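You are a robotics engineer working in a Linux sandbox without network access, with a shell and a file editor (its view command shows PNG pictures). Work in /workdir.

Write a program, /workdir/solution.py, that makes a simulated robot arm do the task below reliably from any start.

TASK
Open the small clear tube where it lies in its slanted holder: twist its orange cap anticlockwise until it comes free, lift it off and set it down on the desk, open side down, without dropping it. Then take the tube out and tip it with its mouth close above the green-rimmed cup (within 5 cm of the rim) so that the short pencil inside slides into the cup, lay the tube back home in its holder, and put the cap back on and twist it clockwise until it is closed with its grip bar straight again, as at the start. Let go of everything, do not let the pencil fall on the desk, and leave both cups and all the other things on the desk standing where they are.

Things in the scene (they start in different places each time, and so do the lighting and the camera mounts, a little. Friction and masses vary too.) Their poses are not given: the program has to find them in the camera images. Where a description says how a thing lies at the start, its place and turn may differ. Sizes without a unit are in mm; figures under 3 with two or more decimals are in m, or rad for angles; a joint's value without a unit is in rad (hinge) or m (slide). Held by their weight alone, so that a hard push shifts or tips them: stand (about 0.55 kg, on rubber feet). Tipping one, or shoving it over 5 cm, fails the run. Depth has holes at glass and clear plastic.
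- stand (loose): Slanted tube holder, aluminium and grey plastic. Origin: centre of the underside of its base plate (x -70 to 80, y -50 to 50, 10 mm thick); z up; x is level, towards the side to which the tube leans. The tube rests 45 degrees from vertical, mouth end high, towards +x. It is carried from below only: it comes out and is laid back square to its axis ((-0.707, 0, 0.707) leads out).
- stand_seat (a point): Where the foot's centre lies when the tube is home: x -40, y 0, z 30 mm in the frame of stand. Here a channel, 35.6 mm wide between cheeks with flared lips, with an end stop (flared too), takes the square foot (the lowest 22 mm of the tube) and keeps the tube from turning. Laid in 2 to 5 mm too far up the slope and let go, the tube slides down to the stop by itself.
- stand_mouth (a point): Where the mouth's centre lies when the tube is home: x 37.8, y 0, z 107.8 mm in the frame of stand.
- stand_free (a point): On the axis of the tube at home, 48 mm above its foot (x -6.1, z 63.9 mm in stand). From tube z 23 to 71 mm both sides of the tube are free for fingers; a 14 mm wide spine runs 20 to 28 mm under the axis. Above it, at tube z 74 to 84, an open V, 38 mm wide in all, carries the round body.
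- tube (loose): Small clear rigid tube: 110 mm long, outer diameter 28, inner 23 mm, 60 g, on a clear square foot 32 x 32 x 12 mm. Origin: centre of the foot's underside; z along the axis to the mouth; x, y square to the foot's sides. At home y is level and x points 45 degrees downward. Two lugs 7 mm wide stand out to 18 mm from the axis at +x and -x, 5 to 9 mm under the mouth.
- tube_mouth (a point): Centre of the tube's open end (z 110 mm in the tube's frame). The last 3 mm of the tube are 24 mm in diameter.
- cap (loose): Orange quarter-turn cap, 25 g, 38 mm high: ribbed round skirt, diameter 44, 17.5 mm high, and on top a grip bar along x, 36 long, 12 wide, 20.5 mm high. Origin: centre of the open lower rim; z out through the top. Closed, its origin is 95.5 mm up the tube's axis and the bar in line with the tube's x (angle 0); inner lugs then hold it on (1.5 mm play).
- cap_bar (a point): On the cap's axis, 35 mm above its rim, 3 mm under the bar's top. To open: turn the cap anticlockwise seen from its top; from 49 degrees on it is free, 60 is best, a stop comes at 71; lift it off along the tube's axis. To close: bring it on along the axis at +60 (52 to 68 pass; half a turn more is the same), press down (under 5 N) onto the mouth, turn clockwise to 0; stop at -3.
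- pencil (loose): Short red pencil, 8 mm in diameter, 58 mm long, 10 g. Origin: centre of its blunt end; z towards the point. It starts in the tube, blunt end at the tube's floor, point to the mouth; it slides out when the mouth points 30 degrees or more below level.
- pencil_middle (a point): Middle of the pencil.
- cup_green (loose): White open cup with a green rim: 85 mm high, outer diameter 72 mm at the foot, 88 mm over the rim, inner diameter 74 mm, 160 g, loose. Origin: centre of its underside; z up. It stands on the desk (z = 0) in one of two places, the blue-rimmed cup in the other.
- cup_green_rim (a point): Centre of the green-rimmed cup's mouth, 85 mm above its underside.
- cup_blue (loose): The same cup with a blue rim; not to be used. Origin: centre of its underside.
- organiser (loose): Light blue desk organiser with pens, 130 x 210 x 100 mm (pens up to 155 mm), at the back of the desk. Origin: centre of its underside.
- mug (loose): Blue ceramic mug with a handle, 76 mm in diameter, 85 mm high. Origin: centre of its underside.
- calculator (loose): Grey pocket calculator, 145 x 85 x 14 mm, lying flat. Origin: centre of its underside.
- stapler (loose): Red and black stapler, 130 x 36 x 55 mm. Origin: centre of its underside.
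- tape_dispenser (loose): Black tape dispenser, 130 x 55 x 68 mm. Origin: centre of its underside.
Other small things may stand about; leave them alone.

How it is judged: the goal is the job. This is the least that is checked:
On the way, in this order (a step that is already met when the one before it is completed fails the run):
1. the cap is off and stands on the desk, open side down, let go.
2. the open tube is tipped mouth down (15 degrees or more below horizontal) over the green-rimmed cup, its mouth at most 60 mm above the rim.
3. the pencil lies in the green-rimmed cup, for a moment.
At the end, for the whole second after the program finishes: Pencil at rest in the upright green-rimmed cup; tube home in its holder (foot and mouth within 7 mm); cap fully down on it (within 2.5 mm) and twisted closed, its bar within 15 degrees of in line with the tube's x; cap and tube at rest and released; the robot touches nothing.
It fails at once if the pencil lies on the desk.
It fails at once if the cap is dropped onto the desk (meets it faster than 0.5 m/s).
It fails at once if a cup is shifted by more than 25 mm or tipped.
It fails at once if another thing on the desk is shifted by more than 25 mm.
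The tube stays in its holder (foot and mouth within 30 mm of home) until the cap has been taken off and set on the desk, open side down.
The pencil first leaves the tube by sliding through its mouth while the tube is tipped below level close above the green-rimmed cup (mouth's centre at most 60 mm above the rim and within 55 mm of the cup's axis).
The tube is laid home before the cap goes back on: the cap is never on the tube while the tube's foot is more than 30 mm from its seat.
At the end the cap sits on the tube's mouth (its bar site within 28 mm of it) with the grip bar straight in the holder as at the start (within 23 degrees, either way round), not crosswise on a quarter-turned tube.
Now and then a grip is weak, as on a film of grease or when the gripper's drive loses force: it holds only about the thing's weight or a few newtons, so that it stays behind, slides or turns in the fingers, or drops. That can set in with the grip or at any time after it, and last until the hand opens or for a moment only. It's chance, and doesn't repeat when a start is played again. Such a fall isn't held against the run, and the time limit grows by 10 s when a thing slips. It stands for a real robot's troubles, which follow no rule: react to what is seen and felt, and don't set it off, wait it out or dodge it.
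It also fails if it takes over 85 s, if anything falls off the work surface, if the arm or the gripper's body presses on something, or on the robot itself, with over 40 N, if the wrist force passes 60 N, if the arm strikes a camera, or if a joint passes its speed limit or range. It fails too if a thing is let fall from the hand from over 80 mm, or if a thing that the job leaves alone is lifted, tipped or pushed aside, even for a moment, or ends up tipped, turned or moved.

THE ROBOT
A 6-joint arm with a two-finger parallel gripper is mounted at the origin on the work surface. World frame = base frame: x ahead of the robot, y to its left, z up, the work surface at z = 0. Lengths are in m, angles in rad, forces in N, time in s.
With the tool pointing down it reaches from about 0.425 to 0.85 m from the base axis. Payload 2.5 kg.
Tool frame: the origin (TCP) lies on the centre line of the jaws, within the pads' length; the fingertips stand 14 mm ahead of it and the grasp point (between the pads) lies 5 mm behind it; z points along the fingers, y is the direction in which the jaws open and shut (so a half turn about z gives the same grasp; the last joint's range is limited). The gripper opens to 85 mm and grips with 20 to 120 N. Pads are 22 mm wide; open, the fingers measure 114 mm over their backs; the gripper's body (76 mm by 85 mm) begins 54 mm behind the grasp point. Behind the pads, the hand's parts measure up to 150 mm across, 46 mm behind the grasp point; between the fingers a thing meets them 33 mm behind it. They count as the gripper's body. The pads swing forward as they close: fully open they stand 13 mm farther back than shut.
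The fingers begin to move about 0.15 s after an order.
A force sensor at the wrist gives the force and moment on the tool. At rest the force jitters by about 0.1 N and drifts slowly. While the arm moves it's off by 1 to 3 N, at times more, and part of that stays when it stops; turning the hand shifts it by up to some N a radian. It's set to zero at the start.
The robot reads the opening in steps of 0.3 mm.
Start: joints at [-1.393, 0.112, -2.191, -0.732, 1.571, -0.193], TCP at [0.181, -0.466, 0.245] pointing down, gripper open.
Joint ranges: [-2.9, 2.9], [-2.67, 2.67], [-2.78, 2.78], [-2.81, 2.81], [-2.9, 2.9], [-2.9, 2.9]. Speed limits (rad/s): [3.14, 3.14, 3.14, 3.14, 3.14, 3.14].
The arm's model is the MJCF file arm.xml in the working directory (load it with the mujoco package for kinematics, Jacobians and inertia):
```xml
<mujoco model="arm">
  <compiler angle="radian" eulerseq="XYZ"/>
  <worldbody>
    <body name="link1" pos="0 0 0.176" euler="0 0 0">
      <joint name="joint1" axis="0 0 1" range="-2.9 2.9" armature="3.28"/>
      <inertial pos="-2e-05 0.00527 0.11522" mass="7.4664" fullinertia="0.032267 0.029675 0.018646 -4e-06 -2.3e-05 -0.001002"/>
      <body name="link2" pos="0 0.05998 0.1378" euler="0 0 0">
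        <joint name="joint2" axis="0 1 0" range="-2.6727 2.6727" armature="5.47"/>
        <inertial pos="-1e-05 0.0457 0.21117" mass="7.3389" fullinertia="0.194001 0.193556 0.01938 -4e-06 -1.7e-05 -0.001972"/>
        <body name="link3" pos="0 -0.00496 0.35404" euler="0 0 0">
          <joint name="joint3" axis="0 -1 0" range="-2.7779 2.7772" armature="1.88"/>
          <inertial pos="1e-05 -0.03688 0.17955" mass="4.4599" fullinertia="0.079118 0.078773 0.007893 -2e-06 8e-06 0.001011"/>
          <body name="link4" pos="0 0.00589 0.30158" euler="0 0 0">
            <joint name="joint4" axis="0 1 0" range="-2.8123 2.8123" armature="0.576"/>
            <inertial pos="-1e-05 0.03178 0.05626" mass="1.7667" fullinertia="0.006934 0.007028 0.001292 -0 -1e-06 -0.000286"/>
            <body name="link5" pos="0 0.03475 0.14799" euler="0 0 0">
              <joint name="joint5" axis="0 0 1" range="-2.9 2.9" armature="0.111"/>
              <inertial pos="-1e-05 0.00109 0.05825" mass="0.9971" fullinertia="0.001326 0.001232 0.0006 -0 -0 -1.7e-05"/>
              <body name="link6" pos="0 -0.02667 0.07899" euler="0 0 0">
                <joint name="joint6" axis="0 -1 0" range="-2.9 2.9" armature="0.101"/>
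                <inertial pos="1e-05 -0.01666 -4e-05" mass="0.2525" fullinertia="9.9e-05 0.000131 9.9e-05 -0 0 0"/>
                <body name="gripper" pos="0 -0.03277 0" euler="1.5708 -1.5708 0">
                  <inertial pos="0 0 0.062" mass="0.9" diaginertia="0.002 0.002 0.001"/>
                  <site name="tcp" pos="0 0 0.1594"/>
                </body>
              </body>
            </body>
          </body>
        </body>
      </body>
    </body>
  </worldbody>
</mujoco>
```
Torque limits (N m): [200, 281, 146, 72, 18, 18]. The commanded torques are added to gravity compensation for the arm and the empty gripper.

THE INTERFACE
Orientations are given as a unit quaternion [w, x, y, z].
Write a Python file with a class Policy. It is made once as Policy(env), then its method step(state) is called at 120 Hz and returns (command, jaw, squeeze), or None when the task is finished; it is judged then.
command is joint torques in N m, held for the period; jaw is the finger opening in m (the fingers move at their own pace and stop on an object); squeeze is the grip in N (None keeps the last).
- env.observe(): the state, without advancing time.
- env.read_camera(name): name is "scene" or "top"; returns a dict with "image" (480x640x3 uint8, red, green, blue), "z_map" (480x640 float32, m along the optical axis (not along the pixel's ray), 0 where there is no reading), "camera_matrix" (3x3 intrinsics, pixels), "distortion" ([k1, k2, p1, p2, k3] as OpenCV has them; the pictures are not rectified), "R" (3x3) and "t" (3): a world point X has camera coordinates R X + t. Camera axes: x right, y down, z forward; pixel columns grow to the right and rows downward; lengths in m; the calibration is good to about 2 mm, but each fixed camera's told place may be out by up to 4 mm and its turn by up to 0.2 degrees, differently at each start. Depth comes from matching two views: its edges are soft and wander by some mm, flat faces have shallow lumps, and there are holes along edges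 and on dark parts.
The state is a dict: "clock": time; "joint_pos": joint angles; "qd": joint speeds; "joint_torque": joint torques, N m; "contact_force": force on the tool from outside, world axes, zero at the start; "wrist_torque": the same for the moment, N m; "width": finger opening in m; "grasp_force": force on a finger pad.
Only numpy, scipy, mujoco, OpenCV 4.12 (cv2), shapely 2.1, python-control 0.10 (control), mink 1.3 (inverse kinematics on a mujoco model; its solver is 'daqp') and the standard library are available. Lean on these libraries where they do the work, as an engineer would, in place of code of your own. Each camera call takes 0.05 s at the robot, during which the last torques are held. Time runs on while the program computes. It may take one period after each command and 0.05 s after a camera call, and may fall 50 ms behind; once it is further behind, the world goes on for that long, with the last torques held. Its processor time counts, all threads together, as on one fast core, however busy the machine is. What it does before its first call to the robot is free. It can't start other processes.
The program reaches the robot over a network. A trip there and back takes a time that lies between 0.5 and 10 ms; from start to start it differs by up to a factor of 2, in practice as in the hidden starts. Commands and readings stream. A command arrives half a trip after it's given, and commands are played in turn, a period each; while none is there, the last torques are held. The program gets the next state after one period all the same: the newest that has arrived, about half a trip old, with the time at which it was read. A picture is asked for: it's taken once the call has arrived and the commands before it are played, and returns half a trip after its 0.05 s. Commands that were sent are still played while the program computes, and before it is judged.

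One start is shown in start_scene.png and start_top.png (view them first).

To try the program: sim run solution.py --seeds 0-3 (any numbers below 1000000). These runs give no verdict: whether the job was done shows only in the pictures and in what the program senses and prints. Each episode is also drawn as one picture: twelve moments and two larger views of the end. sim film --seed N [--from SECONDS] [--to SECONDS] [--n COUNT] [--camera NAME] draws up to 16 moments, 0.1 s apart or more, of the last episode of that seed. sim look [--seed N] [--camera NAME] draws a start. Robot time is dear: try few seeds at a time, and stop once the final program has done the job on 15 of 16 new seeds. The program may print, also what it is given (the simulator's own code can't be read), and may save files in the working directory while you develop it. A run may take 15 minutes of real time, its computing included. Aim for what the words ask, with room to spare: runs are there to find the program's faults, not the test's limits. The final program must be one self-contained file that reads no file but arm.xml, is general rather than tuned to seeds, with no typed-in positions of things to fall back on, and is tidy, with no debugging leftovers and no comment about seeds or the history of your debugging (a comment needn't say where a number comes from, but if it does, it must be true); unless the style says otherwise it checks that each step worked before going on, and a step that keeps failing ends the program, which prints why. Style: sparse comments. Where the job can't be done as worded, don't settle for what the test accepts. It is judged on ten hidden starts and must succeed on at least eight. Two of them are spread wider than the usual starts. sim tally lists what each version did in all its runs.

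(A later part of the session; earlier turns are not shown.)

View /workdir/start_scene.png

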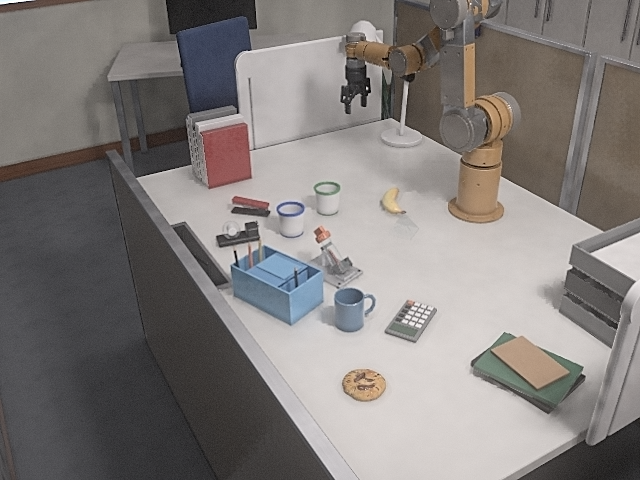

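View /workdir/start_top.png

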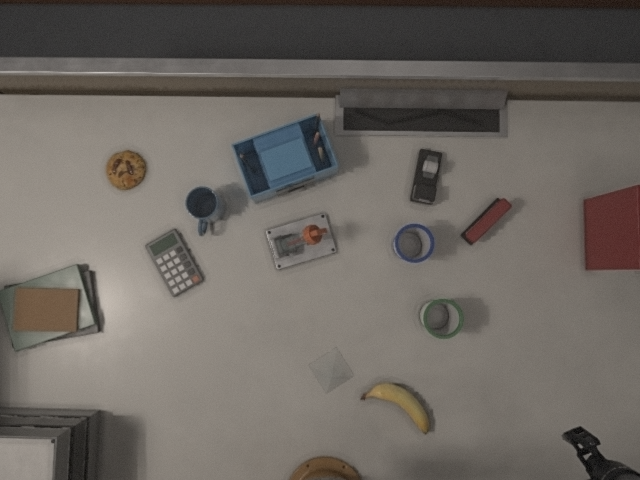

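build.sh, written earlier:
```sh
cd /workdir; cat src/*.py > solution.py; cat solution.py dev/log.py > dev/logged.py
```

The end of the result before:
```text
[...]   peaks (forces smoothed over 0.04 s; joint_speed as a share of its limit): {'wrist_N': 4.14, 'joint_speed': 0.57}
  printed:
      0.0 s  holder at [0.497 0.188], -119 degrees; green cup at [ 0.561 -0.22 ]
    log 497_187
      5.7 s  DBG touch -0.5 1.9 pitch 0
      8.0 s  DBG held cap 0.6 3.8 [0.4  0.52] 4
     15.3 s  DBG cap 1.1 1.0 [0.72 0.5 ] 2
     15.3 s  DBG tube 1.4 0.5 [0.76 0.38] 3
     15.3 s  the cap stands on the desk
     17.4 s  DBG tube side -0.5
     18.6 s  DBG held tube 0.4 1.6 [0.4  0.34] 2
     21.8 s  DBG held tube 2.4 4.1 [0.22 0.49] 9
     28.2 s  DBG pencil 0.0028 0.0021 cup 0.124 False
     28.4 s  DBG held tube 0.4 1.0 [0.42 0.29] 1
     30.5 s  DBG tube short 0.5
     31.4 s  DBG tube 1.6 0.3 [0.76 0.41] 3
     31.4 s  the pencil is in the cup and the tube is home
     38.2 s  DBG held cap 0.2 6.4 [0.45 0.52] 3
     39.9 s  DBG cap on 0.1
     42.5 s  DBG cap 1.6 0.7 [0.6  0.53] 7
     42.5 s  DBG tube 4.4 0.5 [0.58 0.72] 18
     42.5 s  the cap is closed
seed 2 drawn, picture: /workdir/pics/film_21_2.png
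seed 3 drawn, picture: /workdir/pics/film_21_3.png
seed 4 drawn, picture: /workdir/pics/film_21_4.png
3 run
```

```bash
cd /workdir; python dev/rd.py 579_195 31-36.2 36.5-39.6 44-50 52.4-57; cat > dev/v4.py <<'E'
exec(open('dev/rd.py').read().split("if __name__")[0])
A=Arm();D=load(sys.argv[1]);V=views(D);rows=[]
for cam in('top','scene'):
    r=[]
    for a in sys.argv[2:]:
        a=list(map(float,a.split(',')));t,c,st,v=min((v for v in V if v[1]==cam),key=lambda v:abs(v[0]-a[0]))
        u,w=v.project(a[1:] or A.fk(st['joint_pos'])[:3,3]).astype(int)-32
        r.append(cv2.resize((v.image[w:w+64,u:u+64]*(1.4 if cam=='top' else 1)).clip(0,255),None,fx=5,fy=5,interpolation=cv2.INTER_CUBIC).clip(0,255));cv2.putText(r[-1],'%.1f'%t,(5,20),0,.7,(255,255,0),2)
        r[-1]=np.vstack([r[-1],cv2.resize(np.dstack([200*(1-v.holes[w:w+64,u:u+64])]*3),None,fx=5,fy=5,interpolation=0)])
    rows.append(np.hstack(r))
cv2.imwrite('pics/b.png',np.vstack(rows).astype(np.uint8)[...,::-1])
E
python dev/v4.py 579_195 7.7 36.2 41.9,.429,.156,.01 52.1 62.4,.429,.156,.01 71.8
```

View /workdir/pics/a.png

View /workdir/pics/b.png

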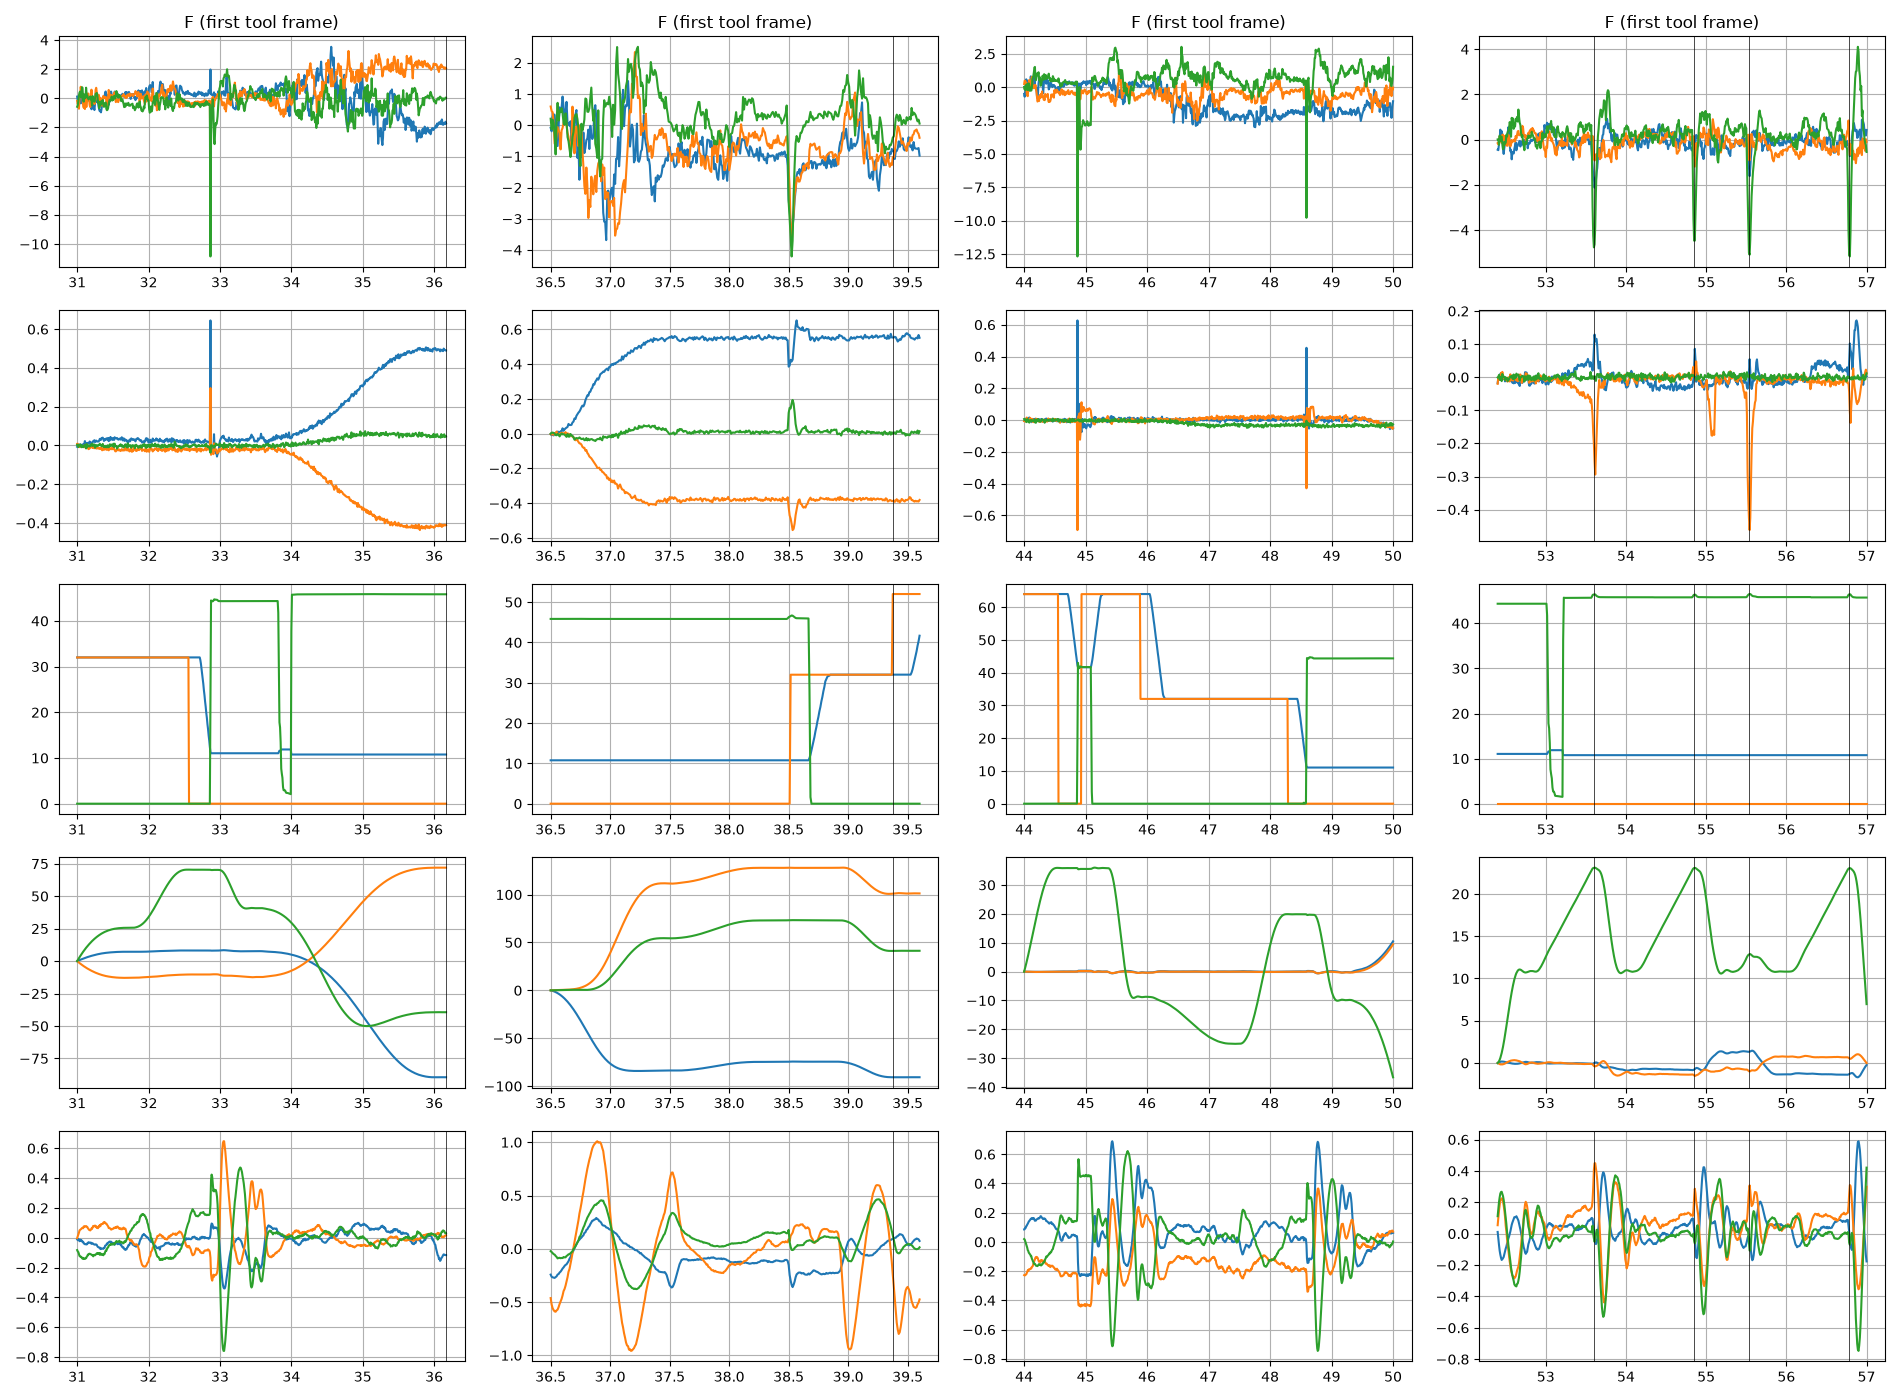

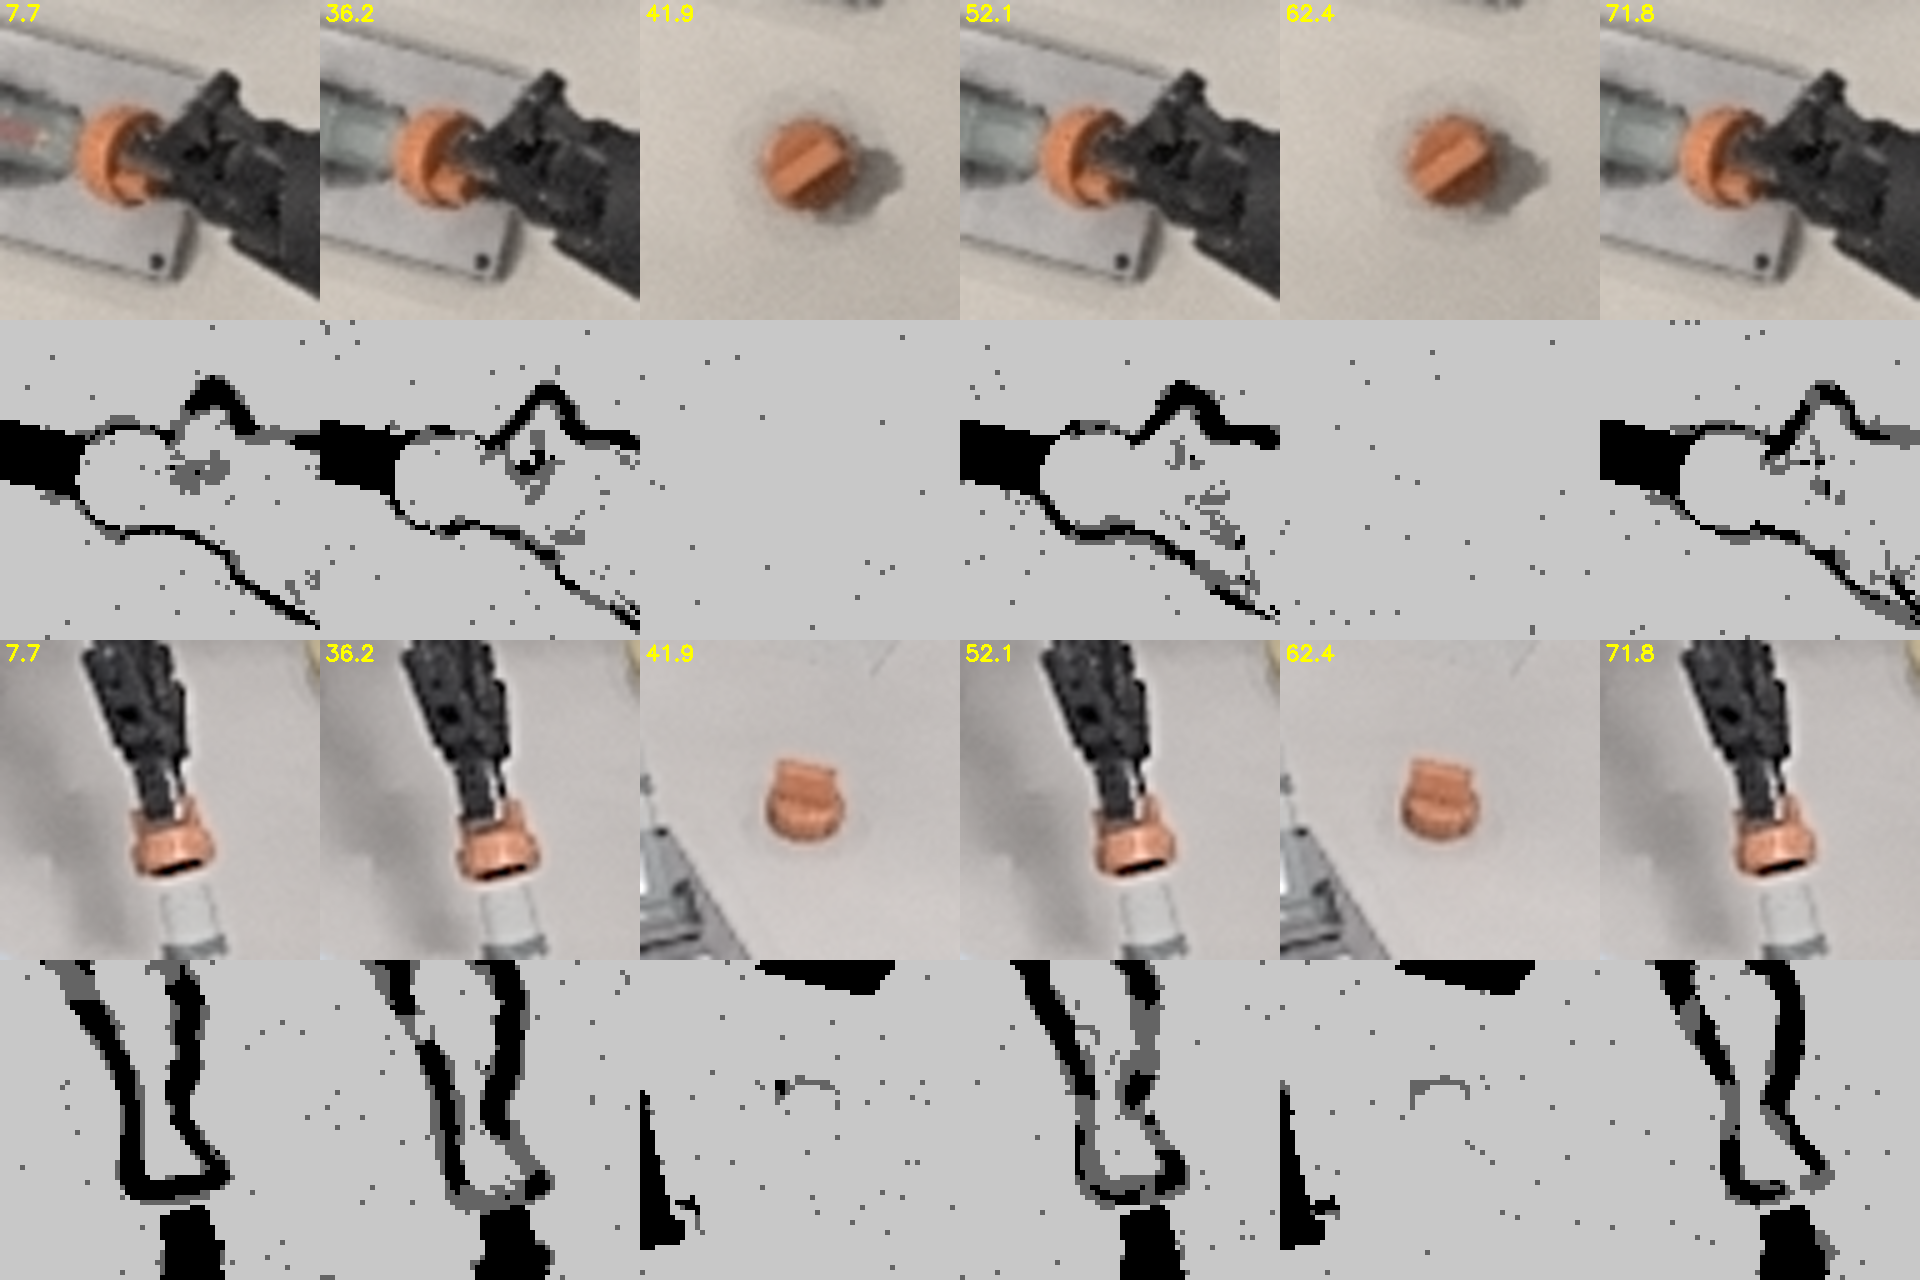

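```bash
cd /workdir; python - <<'E'
import sys;sys.path.insert(0,'dev');from ed import edit
edit('c_arm.py',("- 0.012\n","- 0.006\n"))
edit('e_task.py',
("self.calibrated = self.poured = False\n","self.calibrated, self.tippings = False, 0\n"),
("        self.plan_cap_grip()\n        self.jaw = CAP_JAW\n","        self.plan_cap_grips()\n        self.jaw = CAP_JAW\n"),
("    def on_cap(","    def bare_spots",'''    def on_cap(self, grip, angle, lift=0.0, aside=0.0):
        return self.cap_seat @ shift(z=lift) @ turn("z", angle) @ shift(x=aside) @ grip

    def rate_grip(self, grip, places):
        """Merit of a grip on the bar over these (angle, lift, aside): clearance, joint room, little lean."""
        poses = [self.on_cap(grip, *place) for place in places]
        gap = self.gap(poses, CAP_JAW, ignore=self.obstacles)
        if gap == -1:
            return gap
        joints = abs(np.array([self.arm.ik(p) for p in poses])).max(0)
        room = min((self.arm.limits - joints).min(), 0.03)
        return min(gap, 0.012) + 0.3 * room - 0.015 * abs(grip[0, 2]) - 0.001 * joints[5]

    def plan_cap_grips(self):
        """Grips for twisting and for lifting: along the axis, or leaning if the elbow nears its stop."""
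        complaint = "the cap is out of the arm's reach"
        self.flip = best_of([(max(self.rate_grip(bar_grip(p, f), [(0,), (CAP_FREE,)]) for p in LEANS), f)
                             for f in (0, np.pi)], complaint)
        grips = [bar_grip(pitch, self.flip) for pitch in LEANS]
        self.twist_grip = best_of([(self.rate_grip(g, [(0,), (CAP_FREE,)]), g) for g in grips], complaint)
        self.cap_grip, self.cap_lift = best_of([(self.rate_grip(g, [(CAP_FREE,), (CAP_FREE, h)]) + 0.4 * h, (g, h))
                                                for g in grips for h in (0.028, 0.021)], complaint)

    def cap_way_in(self, angle, above):
        """Grip and standoff from which to reach the cap on the tube: up the axis, or else along the bar."""
        options = [(self.rate_grip(grip, [(angle, above), (angle, lift, aside)]) - cost,
                    (grip, self.on_cap(grip, angle, lift, aside)))
                   for grip in (bar_grip(pitch, self.flip) for pitch in LEANS[:5])
                   for lift, aside, cost in ((above + 0.03, 0, 0), (above + 0.002, -0.042, 0.001))]
        return best_of(options, "the hand cannot get at the cap")

    def grip_cap_on_tube(self):
        """Feel for the skirt and for the bar, which the first time also tells the holder's exact place."""
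        yield from self.pause()
        angle = self.cap_angle(self.cap)
        above = 0.006 + max((inv(self.cap_seat) @ self.cap)[2, 3], 0)
        grip, standoff = self.cap_way_in(angle, above)
        self.jaw = CAP_JAW
        yield from self.travel(standoff)
        yield from self.approach(self.on_cap(grip, angle, above), speed=0.08)
        expected = above + TIP_CLEARANCE - (fingertip(0) - fingertip(self.width)) * grip[2, 2]
        early = expected - (yield from self.probe(-self.home[:3, 2], expected + 0.011))
        if early < -0.0105:
            raise Setback("the cap is not where it was seen")
        if not self.calibrated:
            along = early * np.sqrt(2) * self.stand[:3, 0]
            self.note(stand=shift(*along) @ self.stand)
            yield from self.line(self.on_cap(grip, angle))
            across = (yield from self.centre_on(BAR_WIDTH)) * [1, 1, 0]
            self.note(stand=shift(*across) @ self.stand)
            self.note(tube=self.home, cap=self.cap_seat)
            yield from self.pause()
            self.calibrate(along + across)
            self.plan_cap_grips()
            self.say(f"DBG touch {early*1414:.1f} {across @ self.stand[:3, 1]*1e3:.1f} pitch {grip[0,2]:.2f} {self.twist_grip[0,2]:.2f} {self.cap_grip[0,2]:.2f} {self.cap_lift}")
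        yield from self.regrip(self.twist_grip, angle)
        return angle

    def regrip(self, grip, angle):
        """Hold the cap on the tube with this grip, letting go first if the hand has to move for it."""
        pose = self.on_cap(grip, angle)
        distance, lean = deviation(self.hand, pose, np.eye(4))
        if distance > 0.001 or lean > DEG:
            if self.width < BAR_WIDTH + 0.006:
                yield from self.release(BAR_WIDTH + 0.012)
            yield from self.line(pose)
        yield from self.grip(BAR_WIDTH)

    def twist(self, start, end):
        grip = inv(self.cap_seat @ turn("z", start)) @ self.hand
        if not (yield from self.follow(lambda s: self.on_cap(grip, start + s * (end - start)),
                                       least=0.3 + 0.7 * abs(end - start), limit=22)):
            raise Setback("the cap does not turn")
        self.note(cap=self.cap_seat @ turn("z", end))

    def take(self, name, grip, spheres):
        self.note(**{name: None})
        self.load = placed(inv(grip), spheres)

    def seen_cap_grip(self, grip):
        """The grip, corrected if the cap is seen to have slid or turned in the fingers."""
        cap = self.hand @ inv(grip)
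        outline = cap_outline((yield from self.look()), cap)
        pose, score = outline.fit(cap, "xzY")
        distance, angle = deviation(pose, cap, CAP_MIDDLE)
        self.say(f"DBG held cap {distance*1e3:.1f} {angle/DEG:.1f} {np.round(outline.agreement(pose), 2)} {score-outline.score(cap):.0f}")
        self.check_load()
        if (distance < 0.0025 and angle < 10 * DEG) or score < outline.score(cap) + 15:
            return grip
        if angle < 8 * DEG:
            pose = outline.fit(cap, "xz")[0]
        self.say(f"the cap has moved in the fingers by {distance * 1e3:.0f} mm and {angle / DEG:.0f} degrees")
        self.cap_sure = False
        return inv(pose) @ self.hand

    def take_cap_off(self):
        angle = yield from self.grip_cap_on_tube()
        yield from self.twist(angle, CAP_FREE)
        yield from self.regrip(self.cap_grip, CAP_FREE)
        self.take("cap", self.cap_grip, CAP_SPHERES)
        yield from self.line(self.on_cap(self.cap_grip, CAP_FREE, self.cap_lift), speed=0.07)
        if (yield from self.seen_cap_grip(self.cap_grip)) is not self.cap_grip or self.weak:
            yield from self.probe(-self.home[:3, 2], self.cap_lift, speed=0.025)
            raise Setback("the cap is not held well enough to be carried")
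        yield from self.set_cap_down(self.cap_grip)

    def uncap(self):
        yield from self.take_cap_off() if self.cap_on_tube else self.tidy_cap()
        yield from self.line(shift(z=0.045) @ self.hand)
        if self.tube_home:
            yield from self.pause()
            self.jaw = TUBE_JAW
            yield from self.travel(self.home @ self.plan_tube_grip([self.home])[1] @ shift(z=-0.055))
        views = yield from self.look()
        if views[0].hidden(self.cap[:3, 3]):
            yield from self.park(heading(self.cap[:, 3]) + 0.9)
            views = yield from self.look()
        if not self.confirm_cap(views):
            raise Setback("the cap does not stand where it was put")
        if self.tube_home and not self.confirm_tube(views):
            raise Setback("the tube has been pulled out of place")

'''),
("        if (yield from self.line(shift(z=0.004) @ cap","    def cap_picks",'''        height = 0.0
        if (yield from self.line(shift(z=0.004) @ cap @ grip, speed=0.06, limit=4)):
            height = (yield from self.probe(-UP, 0.012)) - 0.004
        self.cap_sure = grip is self.cap_grip and 0 < abs(height) < 0.001
        self.say(f"DBG cap down {height*1e3:.1f}")
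        yield from self.release(CAP_JAW)

'''),
("    def pick_cap(","    def tidy_cap",'''    def reach_cap(self, pose, jaw):
        """Bring the fingers around the standing cap, on the spot if they are over it already."""
        if norm((self.hand - pose)[:2, 3]) < 0.015 and self.hand[2, 3] < 0.055:
            if self.jaw < jaw:
                yield from self.set_jaw(jaw)
            start, goal = self.q, self.arm.ik(pose)
            if not (yield from self.follow(lambda s: self.arm.fk(start + s * (goal - start)), limit=18)):
                raise Setback("the fingers met something on the way in")
            return
        self.jaw = jaw
        yield from self.travel(shift(z=0.045) @ pose)
        yield from self.approach(pose)

    def pick_cap(self, cap, grip):
        yield from self.reach_cap(cap @ grip, CAP_JAW if self.cap_sure else 0.05)
        for _ in range(3):
            yield from self.grip(BAR_WIDTH)
            self.take("cap", grip, CAP_SPHERES)
            yield from self.line(shift(z=0.025) @ cap @ grip, speed=0.12)
            if not self.weak:
                return
            self.say("weak grip: putting the cap back")
            yield from self.line(cap @ grip, speed=0.07, limit=4)
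            yield from self.release(CAP_JAW)
            yield from self.line(cap @ grip, least=0.2)
        raise Setback("the grip stays weak")

'''),
("            cap, grip = best_of(self.cap_picks(grips, CAP_JAW), \"the cap stands out of reach\")\n            yield from self.pick_cap(cap, grip)\n            yield from self.set_cap_down(grip)\n",
 "            cap, grip = best_of(self.cap_picks(grips, 0.05), \"the cap stands out of reach\")\n            yield from self.pick_cap(cap, grip)\n            yield from self.set_cap_down(grip)\n"),
("    def centre_cap","    # ------------------------------------------------------------ the tube",'''    def centre_cap(self):
        """Squeeze the skirt along the bar, so that the cap stands exactly where it is thought to."""
        poses = [self.cap @ turn("z", side) @ shift(z=0.02) @ turn("x", np.pi) for side in (-np.pi / 2, np.pi / 2)]
        poses = [p for p in poses if self.gap([p, shift(z=0.045) @ p], SKIRT_JAW, ignore=["cap"]) > 0]
        if poses:
            yield from self.reach_cap(min(poses, key=lambda p: abs(self.arm.ik(p) - self.q)[5]), SKIRT_JAW)
            yield from self.grip(SKIRT_WIDTH)
            yield from self.release(SKIRT_JAW)

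    def recap(self):
        if self.cap_on_tube:
            angle = yield from self.grip_cap_on_tube()
        else:
            yield from self.bring_tube_home()
            yield from self.tidy_cap()
            angle = CAP_FREE
            for _ in range(2):
                if not self.cap_sure:
                    yield from self.centre_cap()
                yield from self.pause()
                yield from self.pick_cap(*best_of(self.cap_picks([self.cap_grip], CAP_JAW), "the cap is out of reach"))
                if (yield from self.put_cap_on()):
                    break
            else:
                raise Setback("the cap does not go on")
        yield from self.twist(angle, -DEG)
        if self.weak:
            yield from self.grip(BAR_WIDTH)
        yield from self.release(CAP_JAW)
        self.note(cap=self.cap_seat)
        grip, standoff = self.cap_way_in(0, 0.006)
        yield from self.line(self.on_cap(grip, 0, 0.006))
        yield from self.line(standoff)
        for parked in (False, True):
            if parked:
                yield from self.park(heading(self.stand[:, 3]) - 0.8)
            views = yield from self.look(frames=3)
            if self.confirm_cap(views) and self.confirm_tube(views) and abs(self.cap_angle(self.cap)) < 12 * DEG:
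                return
        raise Setback("the cap does not sit straight on the tube")

    def put_cap_on(self):
        """Slide the held cap onto the mouth; if it will not go, stand it on the desk again."""
        yield from self.travel(self.on_cap(self.cap_grip, CAP_FREE, self.cap_lift))
        grip = yield from self.seen_cap_grip(self.cap_grip)
        for nudge in ((0, 0), (-1.5, 0), (0, -1.5), (0, 1.5), (1.5, 0)):
            start = shift(*(self.home[:3, :2] @ nudge / 1000)) @ self.on_cap(grip, CAP_FREE, 0.017)
            if self.gap([start], BAR_WIDTH, ignore=self.obstacles) < 0 or grip[:3, 2] @ self.cap_grip[:3, 2] < 0.9:
                break
            yield from self.line(start, speed=0.08, limit=5)
            yield from self.probe(-self.home[:3, 2], 0.024, speed=0.018, force=2.5)
            lift = (inv(self.cap_seat) @ self.hand @ inv(grip))[2, 3]
            if abs(lift) > 0.003:
                grip = yield from self.seen_cap_grip(grip)
                lift = (inv(self.cap_seat) @ self.hand @ inv(grip))[2, 3]
            self.say(f"DBG cap on {lift*1e3:.1f}")
            if lift < -0.006:
                break
            if lift < 0.005:
                self.note(cap=self.cap_seat @ turn("z", CAP_FREE))
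                yield from self.line(shift(*(0.0003 * self.home[:3, 2])) @ self.hand, least=0.15)
                yield from self.regrip(self.twist_grip, CAP_FREE)
                return True
        self.say("the cap does not go on: gripping it afresh on the desk")
        yield from self.line(self.on_cap(self.cap_grip, CAP_FREE, self.cap_lift))
        yield from self.set_cap_down(grip)
        self.cap_sure = False
        return False

'''),
("    def empty_tube","    def bring_tube_home",'''    def empty_tube(self):
        yield from self.bring_tube_home()
        for _ in range(3):
            if self.tippings and self.pencil_has_gone((yield from self.look())[0]):
                return
            grip = yield from self.pick_tube()
            yield from self.lay_tube((yield from self.pour(grip)))
        raise Setback("the pencil is still in the tube")

'''),
("    def pour(self","    def lay_tube",'''    def pour(self, grip):
        """Tip the tube over the cup, unless the grip is unsound; returns the grip as it now is."""
        planned, steepest = grip, -(42 + 8 * min(self.tippings, 2)) * DEG

        def unsound():
            distance, angle = deviation(inv(grip), inv(planned), shift(z=0.046))
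            return self.weak or distance > 0.012 or angle > 15 * DEG

        grip = self.seen_grip(grip, (yield from self.look()))
        if unsound():
            return grip
        azimuth = self.plan_pour(grip, steepest)
        yield from self.travel(pouring(self.cup, azimuth, POUR_START) @ grip)
        grip = self.seen_grip(grip, (yield from self.look()), slack=2)
        if unsound():
            return grip

        def tipping(s):
            return pouring(self.cup, azimuth, POUR_START + s * (steepest - POUR_START)) @ grip
        yield from self.travel(tipping(0))
        self.tippings += 1
        yield from self.follow(tipping, least=1.5)
        yield from self.wait(0.5)
        yield from self.follow(lambda s: tipping(1 - s))
        return grip

    def pencil_has_gone(self, top):
        first, steps = self.first_views[0], np.arange(-0.12, 0.12, 0.0025)
        around = grid(steps, steps, [0])
        radius = norm(around, axis=1)
        self.say(f"DBG pencil {pencil_contrast(first, self.home):.4f} {pencil_contrast(top, self.home):.4f} cup {reddened(top, first, self.cup + around[radius < 0.036]):.3f} {top.hidden(self.cup)}")
        if not top.hidden(self.cup) and reddened(top, first, self.cup + around[radius < 0.036]) > 0.03:
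            return True
        if pencil_contrast(top, self.home) > 0.008:
            self.say("the pencil has not come out")
            return False
        beside = self.cup * [1, 1, 0] + around[radius > 0.05]
        beside = beside[(self.desk.room(beside[:, :2]) > 0.01) & (norm(beside - self.cap[:3, 3], axis=1) > 0.045)
                        & (top.sample(top.screens(self.cup).astype(np.float32), beside) == 0)]
        if len(beside) and reddened(top, first, beside) > 0.07:
            raise Failure("the pencil has missed the cup")
        self.say("the pencil has left the tube, but the inside of the cup is not in full view")
        return True

'''),
("HOVER = shift","LEANS = np.array([0, 8, -8, 16, -16, 24]) * DEG\nHOVER = shift"),
)
E
sh build.sh; sim run dev/logged.py --seeds 5;  sim run dev/logged.py --seeds 119
```

```text
seed 5: ran (52.08 s)
  peaks (forces smoothed over 0.04 s; joint_speed as a share of its limit): {'wrist_N': 4.56, 'joint_speed': 0.6}
  printed:
      0.0 s  holder at [0.4  0.26], -100 degrees; green cup at [ 0.682 -0.197]
    log 400_259
      6.4 s  DBG touch 0.7 0.0 pitch 0.14 0.00 -0.14 0.028
     10.8 s  DBG held cap 0.7 1.0 [0.43 0.41] 3
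     13.7 s  DBG cap down 0.6
     16.6 s  DBG cap 0.9 0.7 [0.76 0.67] 2
     16.6 s  DBG tube 2.1 0.6 [0.9  0.53] 6
     16.6 s  the cap stands on the desk
     18.6 s  DBG tube side -0.2
     19.9 s  DBG held tube 0.8 1.0 [0.8  0.58] 4
     22.5 s  DBG held tube 1.0 14.5 [0.57 0.1 ] 37
     28.4 s  DBG held tube 0.5 0.2 [0.8  0.57] 1
     30.5 s  DBG tube short 0.5
     31.4 s  DBG tube 1.7 0.5 [0.9  0.52] 4
     31.7 s  DBG pencil 0.0445 -0.0032 cup 0.107 False
     31.7 s  the pencil is in the cup and the tube is home
     37.9 s  DBG held cap 2.3 2.0 [0.41 0.42] 12
     39.0 s  DBG held cap 1.9 0.8 [0.41 0.42] 10
     39.0 s  DBG cap on 11.9
     40.2 s  DBG held cap 1.5 1.0 [0.42 0.4 ] 6
     40.2 s  DBG cap on 12.1
     41.2 s  DBG held cap 1.7 3.2 [0.44 0.43] 9
     41.2 s  DBG cap on 15.0
     42.9 s  DBG cap on 0.7
     46.9 s  DBG cap 1.4 3.8 [0.32 0.59] 7
     50.5 s  DBG cap 1.1 2.9 [0.6 0.6] 3
     50.5 s  DBG tube 3.8 0.2 [0.57 0.68] 7
     50.5 s  the cap is closed
seed 5 drawn, picture: /workdir/pics/film_22_5.png
1 run
seed 119: ran (1.62 s)
  peaks (forces smoothed over 0.04 s; joint_speed as a share of its limit): {'wrist_N': 1.31, 'joint_speed': 0.03}
  printed:
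      0.0 s  giving up: the cap is out of the arm's reach
    log 437_151
seed 119 drawn, picture: /workdir/pics/film_23_119.png
1 run
```

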